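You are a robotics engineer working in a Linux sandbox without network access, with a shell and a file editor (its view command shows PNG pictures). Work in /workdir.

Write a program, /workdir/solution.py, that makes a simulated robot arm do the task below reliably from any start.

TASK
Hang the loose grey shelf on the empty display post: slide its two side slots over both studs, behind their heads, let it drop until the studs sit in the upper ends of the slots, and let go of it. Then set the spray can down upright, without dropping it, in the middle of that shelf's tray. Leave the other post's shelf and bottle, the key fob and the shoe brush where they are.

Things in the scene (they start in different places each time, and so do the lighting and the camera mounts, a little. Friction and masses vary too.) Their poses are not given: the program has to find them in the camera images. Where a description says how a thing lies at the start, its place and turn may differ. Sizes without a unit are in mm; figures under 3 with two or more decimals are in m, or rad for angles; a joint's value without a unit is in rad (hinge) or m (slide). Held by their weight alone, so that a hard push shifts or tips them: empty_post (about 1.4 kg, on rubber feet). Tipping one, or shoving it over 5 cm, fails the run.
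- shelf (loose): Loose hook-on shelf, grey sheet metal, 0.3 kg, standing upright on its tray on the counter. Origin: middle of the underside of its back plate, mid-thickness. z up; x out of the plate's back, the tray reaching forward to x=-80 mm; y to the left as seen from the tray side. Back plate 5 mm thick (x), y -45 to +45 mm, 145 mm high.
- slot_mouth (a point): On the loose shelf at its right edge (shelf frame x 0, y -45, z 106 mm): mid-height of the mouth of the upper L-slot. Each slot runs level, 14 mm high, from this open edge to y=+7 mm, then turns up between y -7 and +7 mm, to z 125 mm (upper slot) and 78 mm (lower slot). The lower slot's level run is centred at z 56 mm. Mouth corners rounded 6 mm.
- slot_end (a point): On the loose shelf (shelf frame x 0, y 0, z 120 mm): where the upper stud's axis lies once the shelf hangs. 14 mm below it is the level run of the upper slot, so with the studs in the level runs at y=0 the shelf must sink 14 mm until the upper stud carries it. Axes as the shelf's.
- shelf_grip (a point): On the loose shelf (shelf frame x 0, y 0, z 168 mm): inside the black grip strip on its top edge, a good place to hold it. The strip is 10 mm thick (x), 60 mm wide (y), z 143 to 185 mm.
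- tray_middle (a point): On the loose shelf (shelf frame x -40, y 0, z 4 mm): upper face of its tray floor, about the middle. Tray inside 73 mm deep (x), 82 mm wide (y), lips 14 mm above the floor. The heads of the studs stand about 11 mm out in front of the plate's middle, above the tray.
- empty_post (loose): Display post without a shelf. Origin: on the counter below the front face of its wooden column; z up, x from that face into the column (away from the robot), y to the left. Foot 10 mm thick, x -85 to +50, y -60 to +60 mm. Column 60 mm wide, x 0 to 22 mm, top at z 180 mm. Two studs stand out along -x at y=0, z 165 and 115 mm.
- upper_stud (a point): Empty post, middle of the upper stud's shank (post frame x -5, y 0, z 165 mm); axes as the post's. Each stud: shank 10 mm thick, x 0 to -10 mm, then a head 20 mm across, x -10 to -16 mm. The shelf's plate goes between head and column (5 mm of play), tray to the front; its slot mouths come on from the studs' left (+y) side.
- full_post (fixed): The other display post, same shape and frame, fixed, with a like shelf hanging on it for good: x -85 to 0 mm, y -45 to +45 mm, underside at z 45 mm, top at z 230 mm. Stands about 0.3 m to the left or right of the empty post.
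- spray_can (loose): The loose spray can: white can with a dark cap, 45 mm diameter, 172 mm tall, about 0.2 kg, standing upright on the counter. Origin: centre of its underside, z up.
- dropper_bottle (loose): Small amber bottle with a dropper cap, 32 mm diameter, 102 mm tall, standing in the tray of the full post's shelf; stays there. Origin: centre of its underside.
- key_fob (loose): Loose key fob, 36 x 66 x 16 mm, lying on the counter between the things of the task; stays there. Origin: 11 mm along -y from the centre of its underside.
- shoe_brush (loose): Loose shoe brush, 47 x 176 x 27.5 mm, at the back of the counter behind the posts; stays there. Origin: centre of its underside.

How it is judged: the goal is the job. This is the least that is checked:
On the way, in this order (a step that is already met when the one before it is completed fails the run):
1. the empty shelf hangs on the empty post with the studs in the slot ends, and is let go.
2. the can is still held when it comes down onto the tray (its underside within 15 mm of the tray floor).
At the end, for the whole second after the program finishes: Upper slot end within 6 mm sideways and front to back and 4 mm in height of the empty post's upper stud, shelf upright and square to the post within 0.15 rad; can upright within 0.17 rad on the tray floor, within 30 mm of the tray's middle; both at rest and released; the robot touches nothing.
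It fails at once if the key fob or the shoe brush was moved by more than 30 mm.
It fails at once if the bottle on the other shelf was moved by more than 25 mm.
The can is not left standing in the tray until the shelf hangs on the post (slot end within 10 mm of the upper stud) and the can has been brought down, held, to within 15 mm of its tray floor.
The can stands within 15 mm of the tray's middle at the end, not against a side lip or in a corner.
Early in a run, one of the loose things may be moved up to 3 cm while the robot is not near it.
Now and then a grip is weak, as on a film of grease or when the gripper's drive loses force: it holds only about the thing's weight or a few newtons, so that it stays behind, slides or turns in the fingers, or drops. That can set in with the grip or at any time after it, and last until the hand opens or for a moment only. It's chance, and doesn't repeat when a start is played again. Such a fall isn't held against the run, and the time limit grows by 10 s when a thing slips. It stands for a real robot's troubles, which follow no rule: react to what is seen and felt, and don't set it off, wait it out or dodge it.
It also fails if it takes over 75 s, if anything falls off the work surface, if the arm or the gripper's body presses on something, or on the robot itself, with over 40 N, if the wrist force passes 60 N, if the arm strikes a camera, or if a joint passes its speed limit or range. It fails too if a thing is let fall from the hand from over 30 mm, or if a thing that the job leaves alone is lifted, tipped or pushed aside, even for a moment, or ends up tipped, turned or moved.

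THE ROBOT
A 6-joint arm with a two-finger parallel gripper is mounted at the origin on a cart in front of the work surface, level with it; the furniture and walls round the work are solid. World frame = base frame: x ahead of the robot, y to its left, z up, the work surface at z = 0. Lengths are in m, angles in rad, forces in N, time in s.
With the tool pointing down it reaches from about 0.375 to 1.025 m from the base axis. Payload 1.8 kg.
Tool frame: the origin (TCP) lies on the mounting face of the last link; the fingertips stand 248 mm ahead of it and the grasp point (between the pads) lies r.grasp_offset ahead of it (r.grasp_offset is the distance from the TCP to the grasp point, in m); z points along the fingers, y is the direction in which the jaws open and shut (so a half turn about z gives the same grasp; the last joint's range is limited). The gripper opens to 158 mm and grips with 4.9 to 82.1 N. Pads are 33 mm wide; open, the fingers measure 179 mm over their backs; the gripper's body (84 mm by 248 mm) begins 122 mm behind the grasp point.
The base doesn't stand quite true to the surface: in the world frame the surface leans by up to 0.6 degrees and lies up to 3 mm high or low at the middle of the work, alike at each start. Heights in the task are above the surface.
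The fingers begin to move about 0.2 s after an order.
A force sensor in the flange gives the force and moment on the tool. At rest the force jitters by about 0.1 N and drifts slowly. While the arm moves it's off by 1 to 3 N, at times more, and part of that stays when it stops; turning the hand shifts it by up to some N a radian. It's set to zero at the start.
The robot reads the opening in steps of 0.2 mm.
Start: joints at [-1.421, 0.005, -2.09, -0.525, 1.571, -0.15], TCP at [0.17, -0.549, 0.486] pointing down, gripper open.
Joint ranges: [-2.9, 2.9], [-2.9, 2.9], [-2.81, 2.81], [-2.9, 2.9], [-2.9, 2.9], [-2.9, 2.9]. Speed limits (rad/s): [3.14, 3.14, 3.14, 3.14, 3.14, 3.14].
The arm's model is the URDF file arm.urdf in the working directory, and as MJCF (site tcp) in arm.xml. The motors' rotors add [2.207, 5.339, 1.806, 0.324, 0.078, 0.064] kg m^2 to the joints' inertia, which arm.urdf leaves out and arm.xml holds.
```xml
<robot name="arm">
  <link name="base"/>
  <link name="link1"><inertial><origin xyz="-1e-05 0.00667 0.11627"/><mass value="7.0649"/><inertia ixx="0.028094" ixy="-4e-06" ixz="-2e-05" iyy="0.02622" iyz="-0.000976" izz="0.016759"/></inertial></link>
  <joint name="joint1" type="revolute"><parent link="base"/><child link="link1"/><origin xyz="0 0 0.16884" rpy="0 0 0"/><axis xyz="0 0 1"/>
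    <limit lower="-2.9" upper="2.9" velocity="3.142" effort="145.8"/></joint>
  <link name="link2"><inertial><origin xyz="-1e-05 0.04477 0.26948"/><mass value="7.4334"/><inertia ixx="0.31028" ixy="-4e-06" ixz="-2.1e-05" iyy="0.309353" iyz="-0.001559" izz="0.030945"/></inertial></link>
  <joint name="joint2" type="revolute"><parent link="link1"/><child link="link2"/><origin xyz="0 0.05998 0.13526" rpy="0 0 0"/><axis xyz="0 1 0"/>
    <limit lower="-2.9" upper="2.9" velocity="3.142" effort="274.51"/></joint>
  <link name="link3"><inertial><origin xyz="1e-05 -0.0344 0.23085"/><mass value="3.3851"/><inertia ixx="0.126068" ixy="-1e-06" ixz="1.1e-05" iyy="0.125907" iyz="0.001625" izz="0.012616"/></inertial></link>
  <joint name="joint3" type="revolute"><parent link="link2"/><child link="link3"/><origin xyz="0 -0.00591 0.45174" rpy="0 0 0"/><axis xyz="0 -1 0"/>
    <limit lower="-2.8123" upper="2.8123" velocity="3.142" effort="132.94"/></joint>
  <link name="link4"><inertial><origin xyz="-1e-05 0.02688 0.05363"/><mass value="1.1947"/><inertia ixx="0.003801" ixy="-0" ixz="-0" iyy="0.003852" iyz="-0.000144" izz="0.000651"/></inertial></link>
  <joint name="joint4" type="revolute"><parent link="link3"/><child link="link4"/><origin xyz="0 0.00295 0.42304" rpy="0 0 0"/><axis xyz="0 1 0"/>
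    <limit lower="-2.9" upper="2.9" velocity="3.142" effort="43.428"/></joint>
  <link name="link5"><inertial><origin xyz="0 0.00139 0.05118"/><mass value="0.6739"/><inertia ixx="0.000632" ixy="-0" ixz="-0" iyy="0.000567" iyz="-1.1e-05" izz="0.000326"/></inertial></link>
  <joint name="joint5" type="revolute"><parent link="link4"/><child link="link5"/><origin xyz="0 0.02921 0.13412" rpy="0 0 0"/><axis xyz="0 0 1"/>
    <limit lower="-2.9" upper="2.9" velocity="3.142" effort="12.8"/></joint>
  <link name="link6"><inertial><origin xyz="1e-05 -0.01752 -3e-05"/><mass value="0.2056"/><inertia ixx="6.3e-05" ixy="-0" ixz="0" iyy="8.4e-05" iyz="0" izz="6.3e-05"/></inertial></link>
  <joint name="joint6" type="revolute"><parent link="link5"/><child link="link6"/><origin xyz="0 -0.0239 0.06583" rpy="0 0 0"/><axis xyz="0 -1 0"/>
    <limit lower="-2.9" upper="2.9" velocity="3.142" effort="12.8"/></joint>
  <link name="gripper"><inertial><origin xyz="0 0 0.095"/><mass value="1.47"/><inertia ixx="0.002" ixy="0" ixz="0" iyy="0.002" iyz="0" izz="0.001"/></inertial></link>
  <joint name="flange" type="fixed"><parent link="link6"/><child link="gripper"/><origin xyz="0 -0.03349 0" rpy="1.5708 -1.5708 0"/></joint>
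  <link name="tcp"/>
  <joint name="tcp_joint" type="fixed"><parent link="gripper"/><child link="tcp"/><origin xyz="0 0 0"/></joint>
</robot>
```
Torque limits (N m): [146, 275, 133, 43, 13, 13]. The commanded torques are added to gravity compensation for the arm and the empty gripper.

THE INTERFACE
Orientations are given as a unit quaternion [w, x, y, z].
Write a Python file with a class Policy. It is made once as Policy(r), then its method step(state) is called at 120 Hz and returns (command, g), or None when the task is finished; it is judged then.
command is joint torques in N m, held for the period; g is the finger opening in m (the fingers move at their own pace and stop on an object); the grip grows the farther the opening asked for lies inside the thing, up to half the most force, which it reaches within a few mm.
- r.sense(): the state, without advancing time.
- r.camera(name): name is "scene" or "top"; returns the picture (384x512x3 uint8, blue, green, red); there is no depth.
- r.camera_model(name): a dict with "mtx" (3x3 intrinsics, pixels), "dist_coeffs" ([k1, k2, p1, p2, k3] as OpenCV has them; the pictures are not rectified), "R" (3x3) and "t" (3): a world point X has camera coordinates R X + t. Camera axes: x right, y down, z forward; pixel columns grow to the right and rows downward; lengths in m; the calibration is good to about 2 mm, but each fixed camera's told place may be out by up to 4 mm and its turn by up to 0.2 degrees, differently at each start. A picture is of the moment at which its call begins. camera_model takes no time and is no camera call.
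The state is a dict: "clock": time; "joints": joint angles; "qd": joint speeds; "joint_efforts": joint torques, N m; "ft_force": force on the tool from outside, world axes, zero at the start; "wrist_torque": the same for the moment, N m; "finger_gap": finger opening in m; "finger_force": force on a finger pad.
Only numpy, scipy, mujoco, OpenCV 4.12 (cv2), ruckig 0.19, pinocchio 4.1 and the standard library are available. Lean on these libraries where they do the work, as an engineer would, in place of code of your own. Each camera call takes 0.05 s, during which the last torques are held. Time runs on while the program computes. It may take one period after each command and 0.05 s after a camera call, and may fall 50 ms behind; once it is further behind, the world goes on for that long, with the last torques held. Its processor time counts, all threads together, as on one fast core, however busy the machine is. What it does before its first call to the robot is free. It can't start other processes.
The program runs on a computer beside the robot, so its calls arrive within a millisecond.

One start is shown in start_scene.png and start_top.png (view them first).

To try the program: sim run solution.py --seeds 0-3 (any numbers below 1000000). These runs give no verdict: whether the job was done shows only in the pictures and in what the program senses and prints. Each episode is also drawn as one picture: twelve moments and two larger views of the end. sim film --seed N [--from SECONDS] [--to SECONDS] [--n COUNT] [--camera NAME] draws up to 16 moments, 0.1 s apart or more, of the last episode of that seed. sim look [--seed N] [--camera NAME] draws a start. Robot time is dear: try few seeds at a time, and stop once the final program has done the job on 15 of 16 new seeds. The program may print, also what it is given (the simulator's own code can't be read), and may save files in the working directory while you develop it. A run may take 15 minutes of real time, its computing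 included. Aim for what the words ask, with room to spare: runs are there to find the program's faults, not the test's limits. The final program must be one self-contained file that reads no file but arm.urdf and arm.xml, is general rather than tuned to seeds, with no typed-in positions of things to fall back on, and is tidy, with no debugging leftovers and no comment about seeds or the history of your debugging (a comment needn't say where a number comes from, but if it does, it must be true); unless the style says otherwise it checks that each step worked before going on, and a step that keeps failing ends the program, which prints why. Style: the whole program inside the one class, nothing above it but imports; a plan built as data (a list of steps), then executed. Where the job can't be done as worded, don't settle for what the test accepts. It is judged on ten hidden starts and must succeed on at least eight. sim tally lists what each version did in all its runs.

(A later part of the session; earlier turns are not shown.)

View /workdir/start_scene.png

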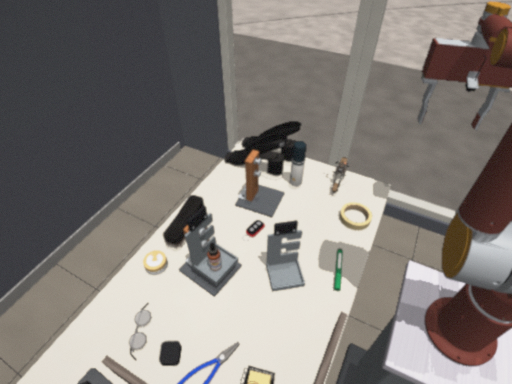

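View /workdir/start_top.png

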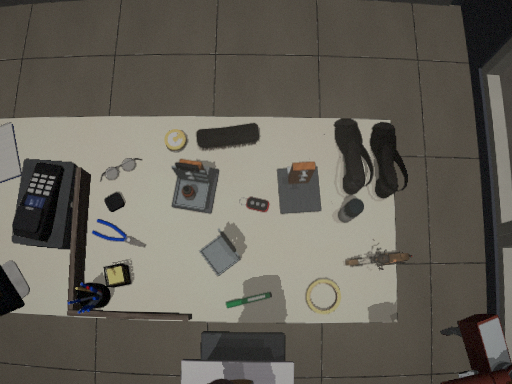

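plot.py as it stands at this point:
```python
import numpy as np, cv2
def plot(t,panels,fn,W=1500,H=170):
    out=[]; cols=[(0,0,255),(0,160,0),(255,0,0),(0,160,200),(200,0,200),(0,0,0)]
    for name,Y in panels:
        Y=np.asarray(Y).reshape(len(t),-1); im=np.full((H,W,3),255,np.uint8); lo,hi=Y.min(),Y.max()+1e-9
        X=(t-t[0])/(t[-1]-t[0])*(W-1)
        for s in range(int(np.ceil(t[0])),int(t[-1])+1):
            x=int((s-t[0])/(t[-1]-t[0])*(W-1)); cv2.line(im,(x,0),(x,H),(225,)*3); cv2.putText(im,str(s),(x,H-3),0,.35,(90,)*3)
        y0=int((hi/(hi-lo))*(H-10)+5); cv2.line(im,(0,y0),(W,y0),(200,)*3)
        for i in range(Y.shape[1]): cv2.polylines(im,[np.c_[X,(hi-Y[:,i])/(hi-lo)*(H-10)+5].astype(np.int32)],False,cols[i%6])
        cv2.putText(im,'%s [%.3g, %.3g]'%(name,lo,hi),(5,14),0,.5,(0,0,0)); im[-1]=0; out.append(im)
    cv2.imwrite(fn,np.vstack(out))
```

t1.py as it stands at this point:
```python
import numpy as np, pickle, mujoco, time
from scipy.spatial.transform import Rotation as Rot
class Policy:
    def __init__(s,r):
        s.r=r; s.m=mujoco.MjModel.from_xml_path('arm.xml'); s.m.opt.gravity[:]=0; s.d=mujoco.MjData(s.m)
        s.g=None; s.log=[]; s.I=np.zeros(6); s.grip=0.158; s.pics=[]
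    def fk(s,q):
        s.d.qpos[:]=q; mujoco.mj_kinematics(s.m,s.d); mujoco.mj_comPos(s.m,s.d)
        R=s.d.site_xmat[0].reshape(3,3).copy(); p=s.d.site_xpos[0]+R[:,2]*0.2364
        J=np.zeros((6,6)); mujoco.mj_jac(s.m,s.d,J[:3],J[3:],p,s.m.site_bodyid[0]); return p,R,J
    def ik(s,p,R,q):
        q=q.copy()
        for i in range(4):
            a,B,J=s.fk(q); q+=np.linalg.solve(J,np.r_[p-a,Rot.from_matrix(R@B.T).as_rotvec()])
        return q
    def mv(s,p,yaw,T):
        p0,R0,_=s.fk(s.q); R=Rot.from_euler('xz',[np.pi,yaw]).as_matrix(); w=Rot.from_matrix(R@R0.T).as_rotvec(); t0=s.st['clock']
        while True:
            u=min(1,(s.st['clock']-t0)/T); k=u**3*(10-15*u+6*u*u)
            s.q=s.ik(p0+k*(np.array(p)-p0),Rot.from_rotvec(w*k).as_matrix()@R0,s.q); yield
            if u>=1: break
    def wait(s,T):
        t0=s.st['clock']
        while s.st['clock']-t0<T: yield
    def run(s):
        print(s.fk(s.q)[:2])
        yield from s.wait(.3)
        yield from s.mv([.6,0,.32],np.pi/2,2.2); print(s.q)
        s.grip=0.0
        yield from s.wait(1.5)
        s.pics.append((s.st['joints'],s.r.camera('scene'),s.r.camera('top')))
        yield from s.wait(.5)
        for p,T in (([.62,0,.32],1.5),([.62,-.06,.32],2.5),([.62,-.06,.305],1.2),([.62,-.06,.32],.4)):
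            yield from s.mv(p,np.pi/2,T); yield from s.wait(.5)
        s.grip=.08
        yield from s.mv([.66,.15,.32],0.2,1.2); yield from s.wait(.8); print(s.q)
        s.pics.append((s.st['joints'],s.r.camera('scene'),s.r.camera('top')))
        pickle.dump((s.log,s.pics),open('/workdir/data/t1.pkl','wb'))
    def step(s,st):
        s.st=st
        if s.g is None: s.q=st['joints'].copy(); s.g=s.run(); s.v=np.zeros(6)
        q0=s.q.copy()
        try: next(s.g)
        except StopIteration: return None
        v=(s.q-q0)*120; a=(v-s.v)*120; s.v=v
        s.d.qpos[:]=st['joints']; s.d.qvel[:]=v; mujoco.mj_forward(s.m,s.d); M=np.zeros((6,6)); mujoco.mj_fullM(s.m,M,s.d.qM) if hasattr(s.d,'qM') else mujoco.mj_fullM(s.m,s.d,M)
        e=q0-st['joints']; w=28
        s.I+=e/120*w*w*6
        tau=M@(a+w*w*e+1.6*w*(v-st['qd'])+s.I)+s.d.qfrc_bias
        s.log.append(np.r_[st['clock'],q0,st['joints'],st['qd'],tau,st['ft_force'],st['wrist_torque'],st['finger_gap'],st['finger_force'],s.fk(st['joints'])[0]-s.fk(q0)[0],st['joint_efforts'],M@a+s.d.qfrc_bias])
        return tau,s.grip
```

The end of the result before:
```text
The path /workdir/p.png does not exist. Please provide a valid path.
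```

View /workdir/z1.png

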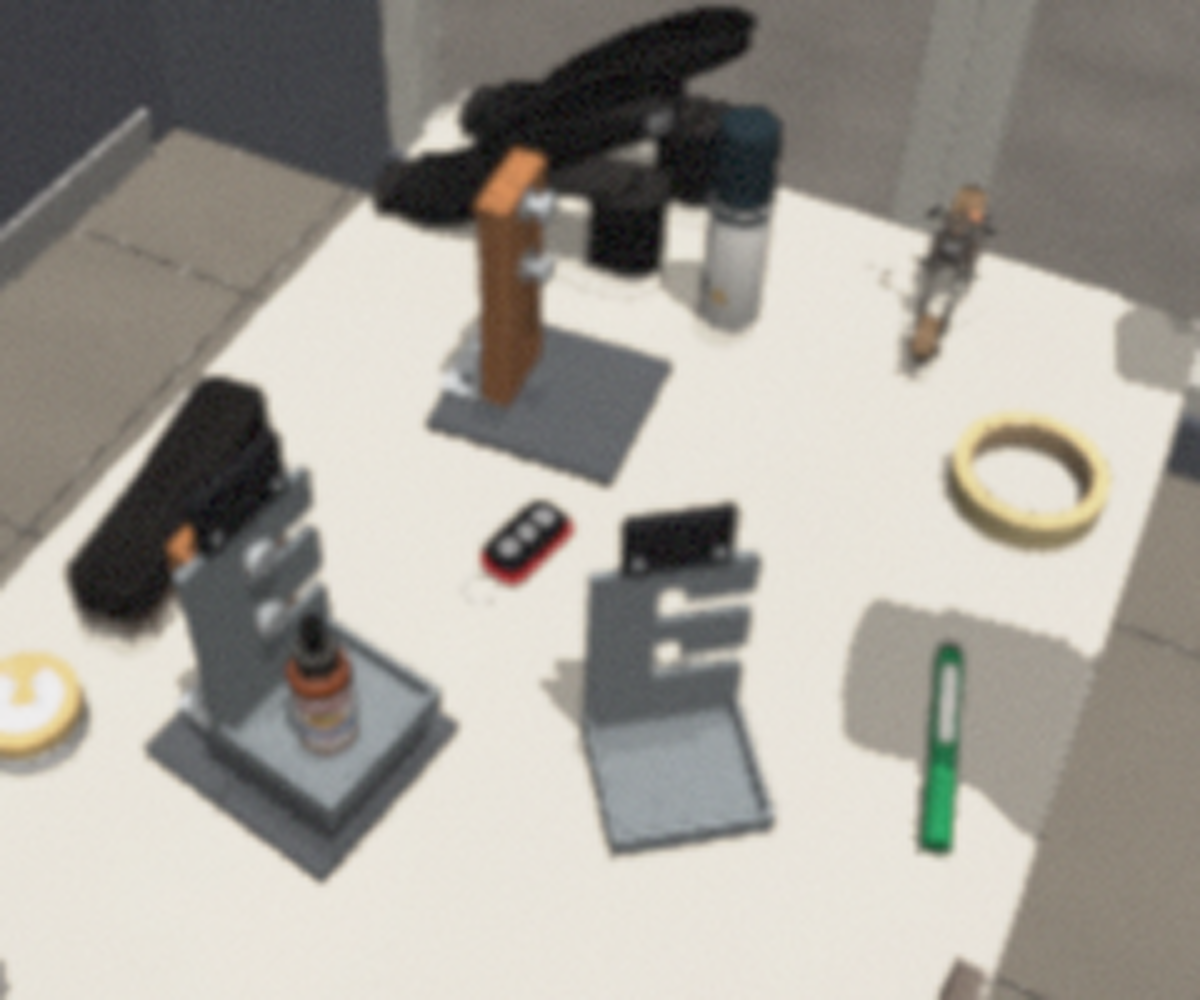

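```bash
cd /workdir; sed -i "s/mujoco.mj_fullM(s.m,M,s.d.qM) if hasattr(s.d,'qM') else //" t1.py; cat > pt1.py <<'E'
import pickle,numpy as np,cv2;from plot import plot
L,P=pickle.load(open('data/t1.pkl','rb'));L=np.array(L)
plot(L[:,0],[('e mrad',1e3*(L[:,1:7]-L[:,7:13])),('cart mm',1e3*L[:,33:36]),('qd',L[:,13:19]),('tau-ff',L[:,19:25]-L[:,42:48]),('F',L[:,25:28]),('M',L[:,28:31]),('gap',L[:,31]),('ff',L[:,32])],'p.png')
cv2.imwrite('z1.png',cv2.resize(np.vstack([np.hstack(p[1:]) for p in P]),None,fx=1.5,fy=1.5))
E
sim run t1.py --seeds 0; python pt1.py
```

View /workdir/p.png

View /workdir/z1.png

```text
seed 0: ran (15.57 s)
  peaks (forces smoothed over 0.04 s; joint_speed as a share of its limit): {'wrist_N': 4.61, 'joint_speed': 0.86}
  printed:
    (array([ 0.1687436 , -0.54162151,  0.23968874]), array([[ 0.2953628 , -0.95537972, -0.00322489],
           [-0.9551282 , -0.29535996,  0.02219512],
           [-0.02215727, -0.00347542, -0.99974846]]))
    [-0.14421611 -0.01032718 -1.92350215 -0.34238228  1.57079685 -1.71501611]
    [ 0.09572713  0.15767658 -1.74152848 -0.32840912  1.57079267 -0.10427654]
seed 0 drawn, picture: /workdir/pics/film_14_0.png
1 run
```

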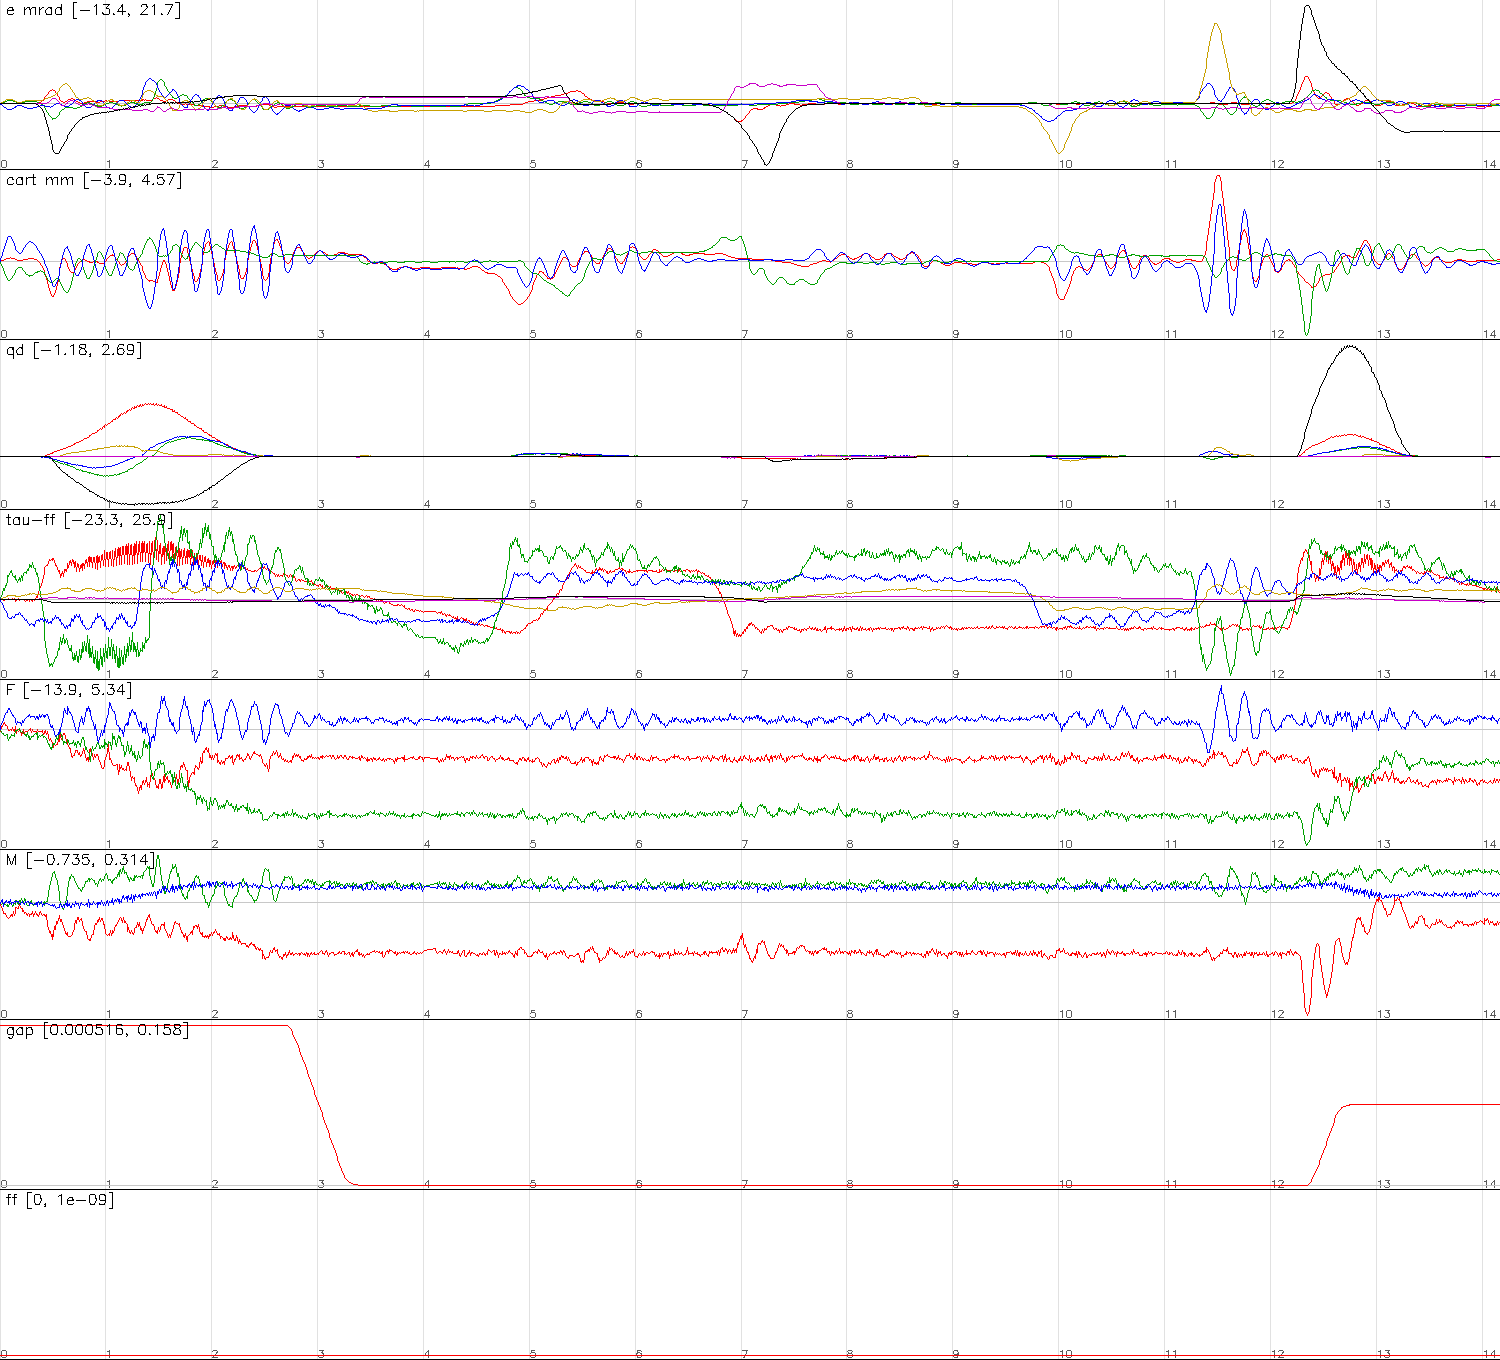

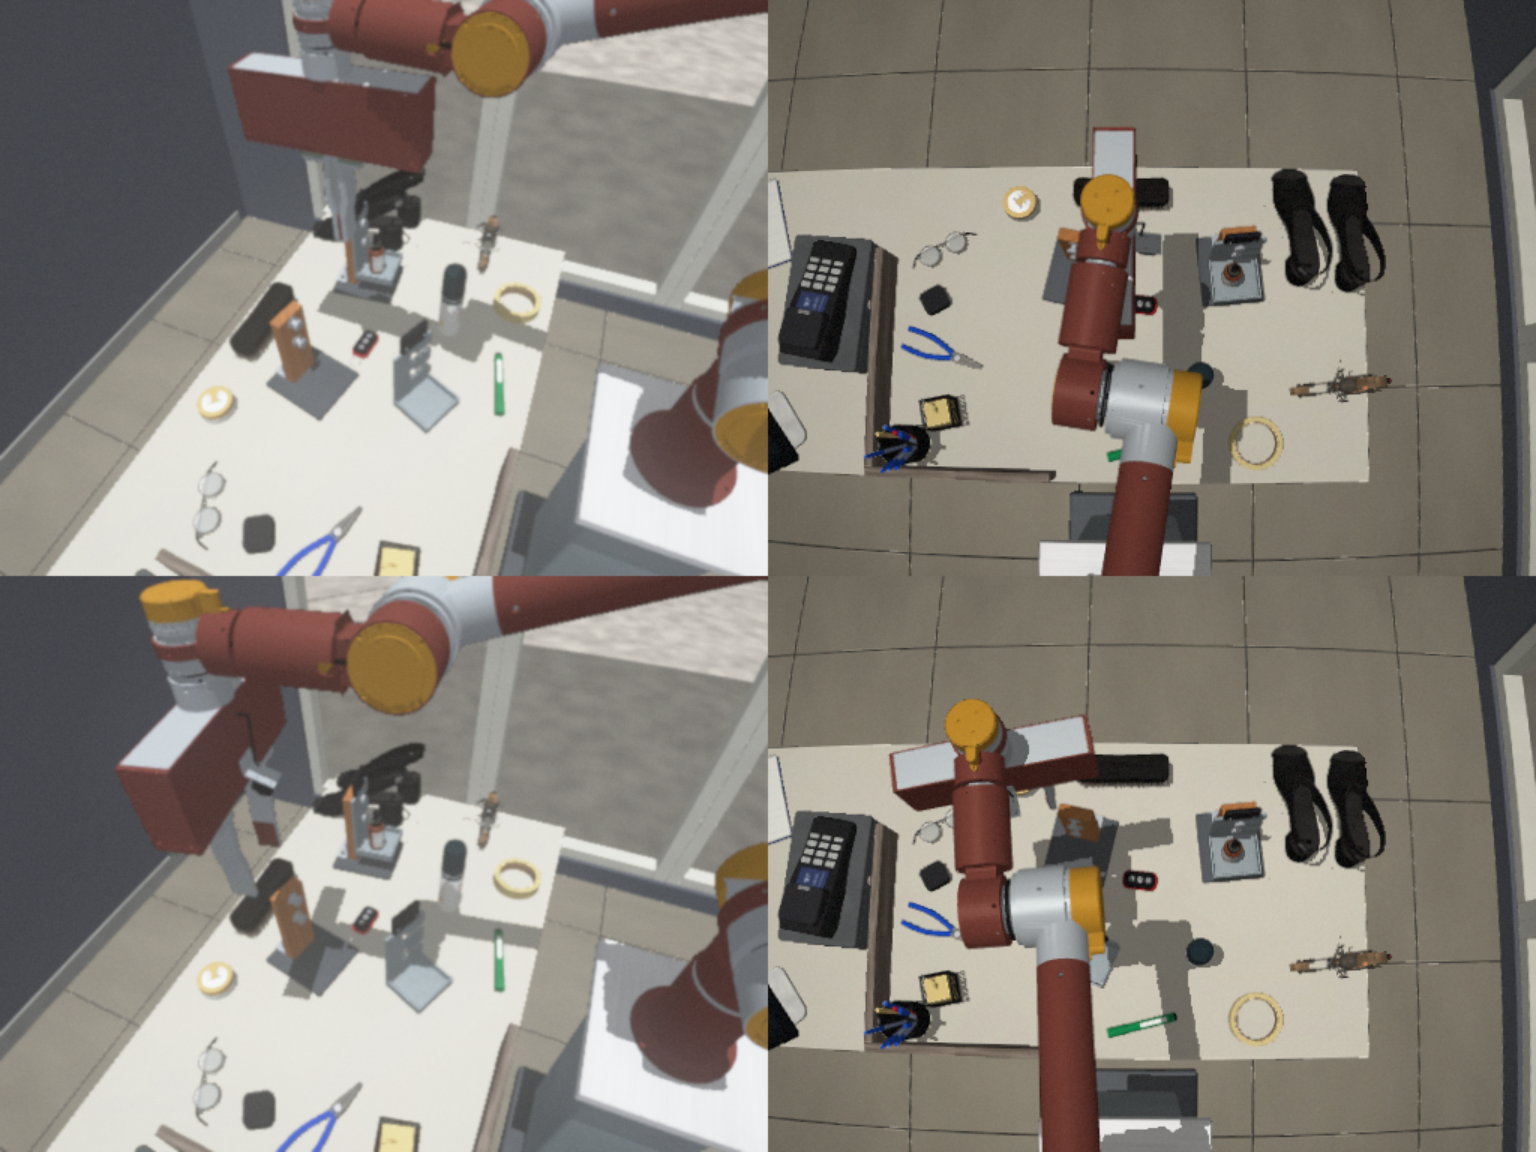

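```bash
cd /workdir; cat > id1.py <<'E'
import pickle,numpy as np,mujoco;from plot import plot
np.set_printoptions(precision=3,suppress=True,linewidth=160)
L,P=pickle.load(open('data/t1.pkl','rb'));L=np.array(L)
t=L[:,0];q=L[:,7:13];qd=L[:,13:19];tau=L[:,19:25];ef=L[:,36:42]
print(np.unique(np.round(np.diff(t),4),return_counts=True))
m=mujoco.MjModel.from_xml_path('arm.xml');d=mujoco.MjData(m)
G=[]
for x in q: d.qpos[:]=x;mujoco.mj_forward(m,d);G.append(d.qfrc_bias.copy())
G=np.array(G); dq=np.gradient(q,t,axis=0)
k=(t>9.4)&(t<12.2)
plot(t[k],[(f'j{j+1} qd,dq',np.c_[qd[k,j],dq[k,j]]) for j in (1,2,3)]+[(f'j{j+1} tau, ef-G',np.c_[tau[k,j],(ef-G)[k,j]]) for j in (1,2,3)]+[('j6',np.c_[tau[k,5],(ef-G)[k,5]])],'p.png')
k=(t<3)
plot(t[k],[(f'j{j+1} qd-dq',np.c_[qd[k,j]-dq[k,j]]) for j in (0,1,2)]+[(f'j{j+1} tau, ef-G',np.c_[tau[k,j],(ef-G)[k,j]]) for j in range(6)],'p2.png',H=140)
print(q[(t>3.8)&(t<3.9)]*1e3)
E
python id1.py
```

View /workdir/p.png

View /workdir/p2.png

```text
(array([0.008, 0.008, 0.108]), array([1125,  561,    1]))
[[ -143.648    -9.862 -1923.057  -340.902  1569.354 -1716.509]
 [ -143.641    -9.877 -1923.049  -340.907  1569.362 -1716.508]
 [ -143.639    -9.879 -1923.042  -340.904  1569.368 -1716.508]
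 [ -143.635    -9.887 -1923.042  -340.9    1569.37  -1716.508]
 [ -143.631    -9.885 -1923.058  -340.896  1569.376 -1716.502]
 [ -143.63     -9.876 -1923.069  -340.883  1569.381 -1716.514]
 [ -143.627    -9.866 -1923.086  -340.877  1569.38  -1716.512]
 [ -143.628    -9.85  -1923.104  -340.851  1569.378 -1716.508]
 [ -143.635    -9.838 -1923.125  -340.836  1569.378 -1716.507]
 [ -143.631    -9.819 -1923.149  -340.822  1569.371 -1716.509]
 [ -143.644    -9.81  -1923.172  -340.805  1569.371 -1716.503]]
```

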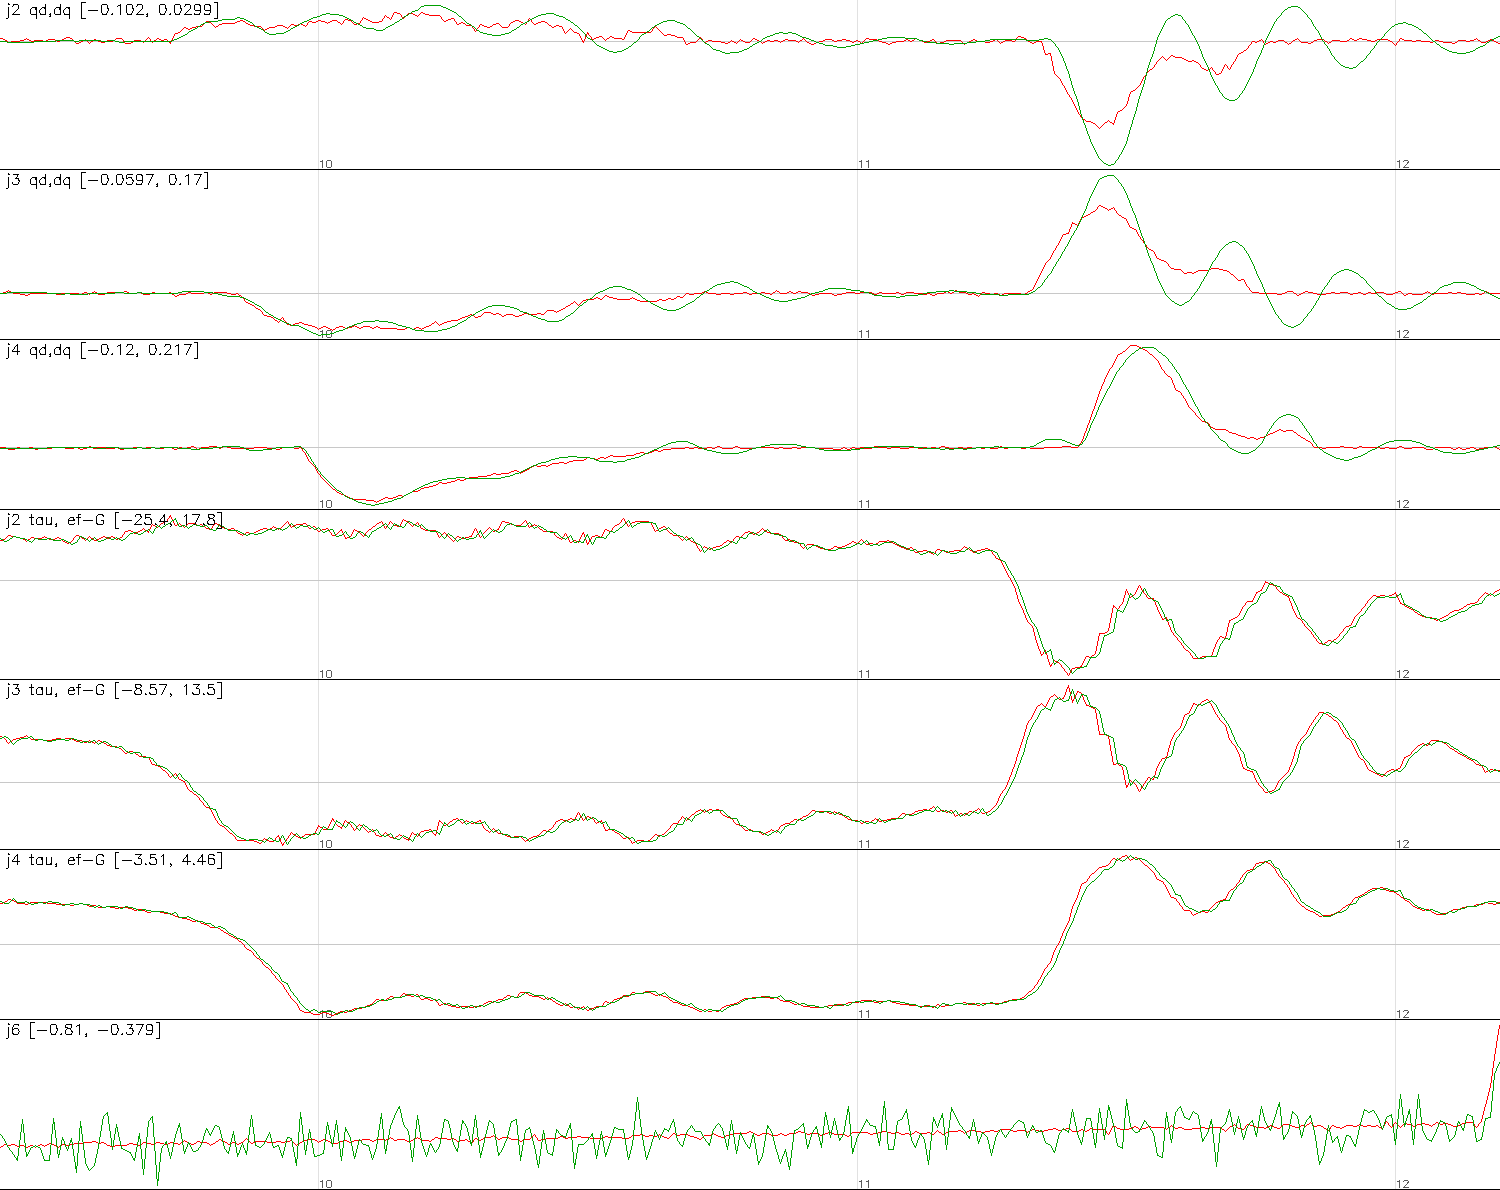

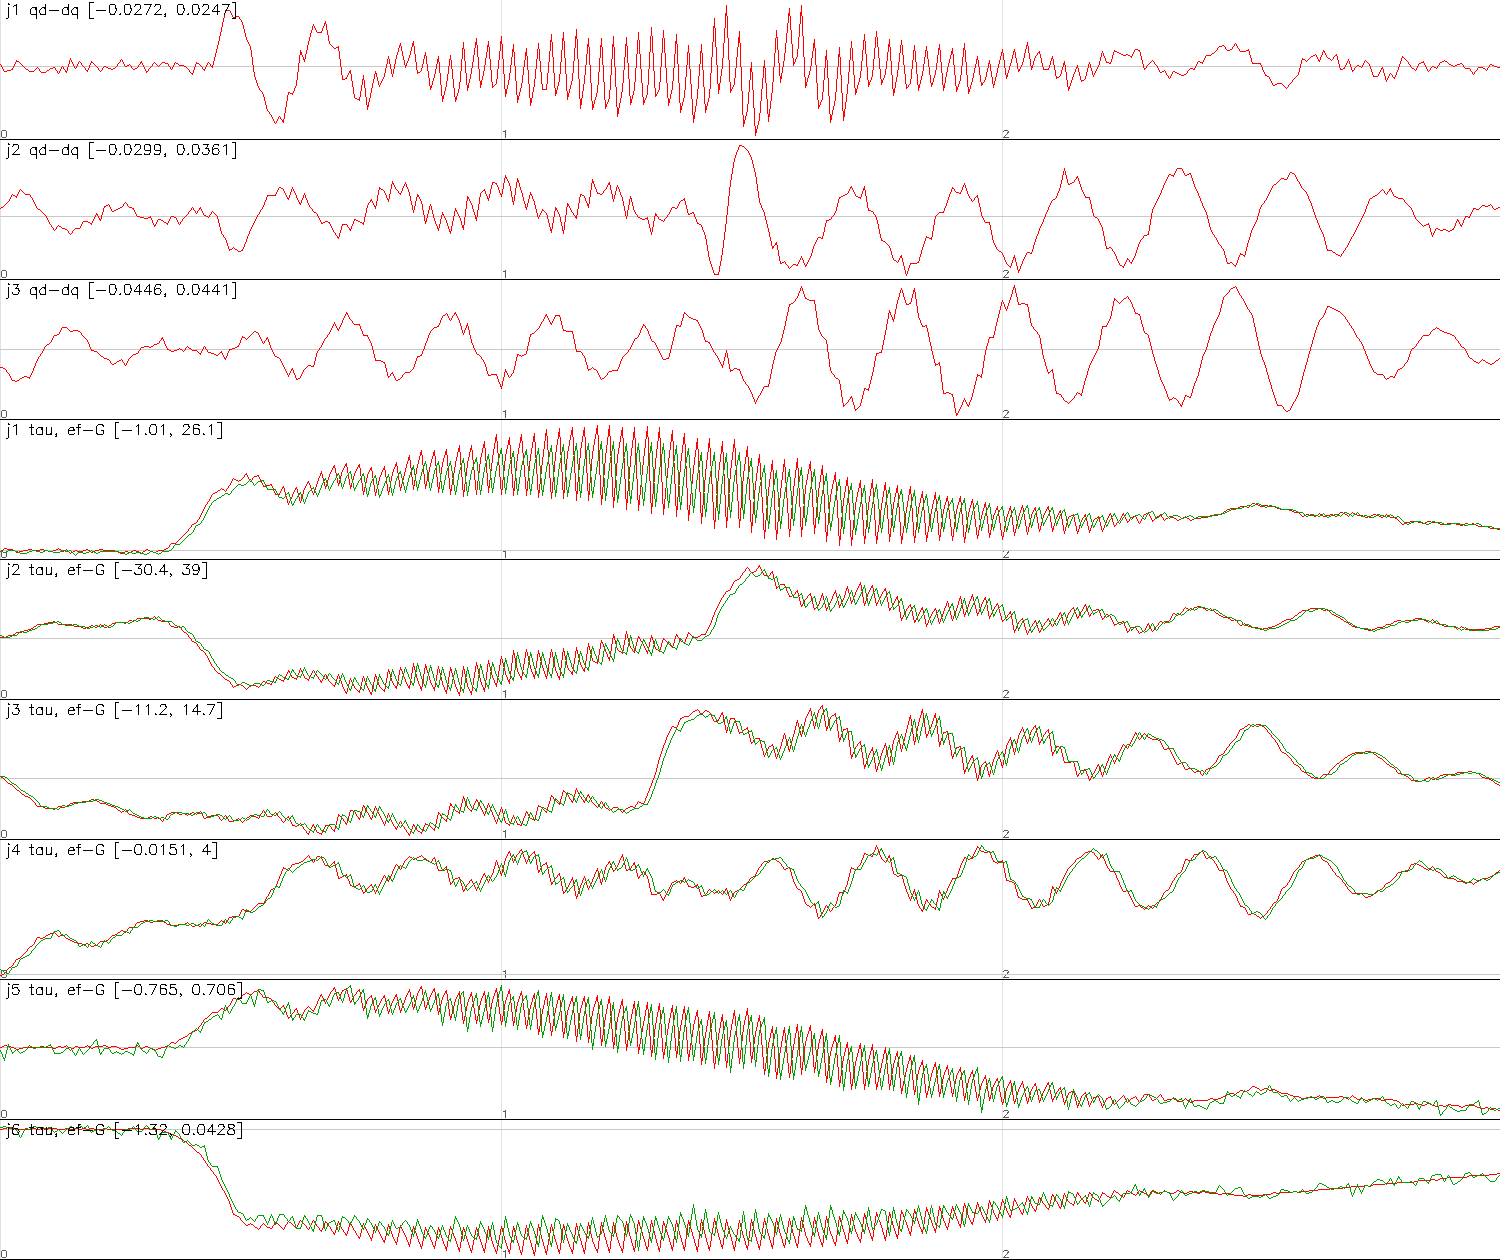

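```bash
cd /workdir; cat > id2.py <<'E'
import pickle,numpy as np,mujoco
from scipy.signal import savgol_filter as sg
np.set_printoptions(precision=4,suppress=True,linewidth=160)
L,P=pickle.load(open('data/t1.pkl','rb'));L=np.array(L)
t0=L[:,0];print(np.diff(t0)[:9]); t=np.arange(0,t0[-1],1/120); L=np.array([np.interp(t,t0,c) for c in L.T]).T
q=L[:,7:13];qd=L[:,13:19];ef=L[:,36:42]
m=mujoco.MjModel.from_xml_path('arm.xml');d=mujoco.MjData(m);B=m.dof_armature.copy();m.dof_armature[:]=0
f=lambda x,n=0:sg(x,11,3,deriv=n,delta=1/120,axis=0)
v,a=f(q,1),f(q,2);S=[]
for i in range(len(t)):
    d.qpos[:]=q[i];d.qvel[:]=v[i];d.qacc[:]=a[i];mujoco.mj_inverse(m,d);S.append(d.qfrc_inverse.copy())
S=np.array(S); fr=f(ef)-S-B*f(qd,1)
for j in range(6):
    k=abs(v[:,j])<.3; A=np.c_[f(S,1)[k,j]]; c=np.linalg.lstsq(A,(f(qd)-v)[k,j],rcond=None)[0]
    k=abs(f(qd)[:,j])>.008; w=f(qd)[k,j]
    A=np.c_[np.sign(w),w,np.sign(w)*abs(S[k,j]),w*0+1]; r=np.linalg.lstsq(A,fr[k,j],rcond=None)[0]; r2=np.linalg.lstsq(A[:,:2],fr[k,j],rcond=None)[0]
    print(j+1,'K',1/c,'fric',r,np.std(A@r-fr[k,j]),r2,k.sum())
import cv2
im=np.full((600,1500,3),255,np.uint8)
for j in range(6):
    w=f(qd)[:,j]; x=np.sign(w)*np.sqrt(abs(w)); x/=abs(x).max(); y=fr[:,j]/abs(fr[:,j]).max()
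    for a_,b_ in zip(x,y): im[int(j//3*300+150-b_*140),int(j%3*500+250+a_*240)]=0
    cv2.putText(im,'%.2f %.2f'%(abs(w).max(),abs(fr[:,j]).max()),(j%3*500+10,j//3*300+20),0,.5,(0,0,255))
cv2.imwrite('p.png',im)
E
python id2.py
```

View /workdir/p.png

```text
[0.0083 0.0084 0.0083 0.0083 0.0084 0.0083 0.0083 0.0084 0.0083]
1 K [2441.305] fric [ 8.9055  4.7051 -0.0533 -0.0152] 0.6887625432237535 [8.8678 4.6593] 625
2 K [4594.8005] fric [12.0785  9.7859  0.0523 -0.1953] 0.8790530339487854 [13.4294  8.8622] 634
3 K [2265.3843] fric [ 4.4987  2.6123  0.0797 -0.0693] 0.3325511626292414 [6.5564 2.4078] 646
4 K [776.1948] fric [ 3.1314  1.031  -0.0615  0.0108] 0.07860421977673213 [2.8208 1.0957] 414
5 K [188.9478] fric [ 0.7126  0.162   0.615  -0.0176] 0.019277338494795796 [0.7124 0.522 ] 89
6 K [73.0213] fric [ 0.717   0.2836 -2.0076 -0.0011] 0.037615721352439915 [0.7153 0.2808] 584
```

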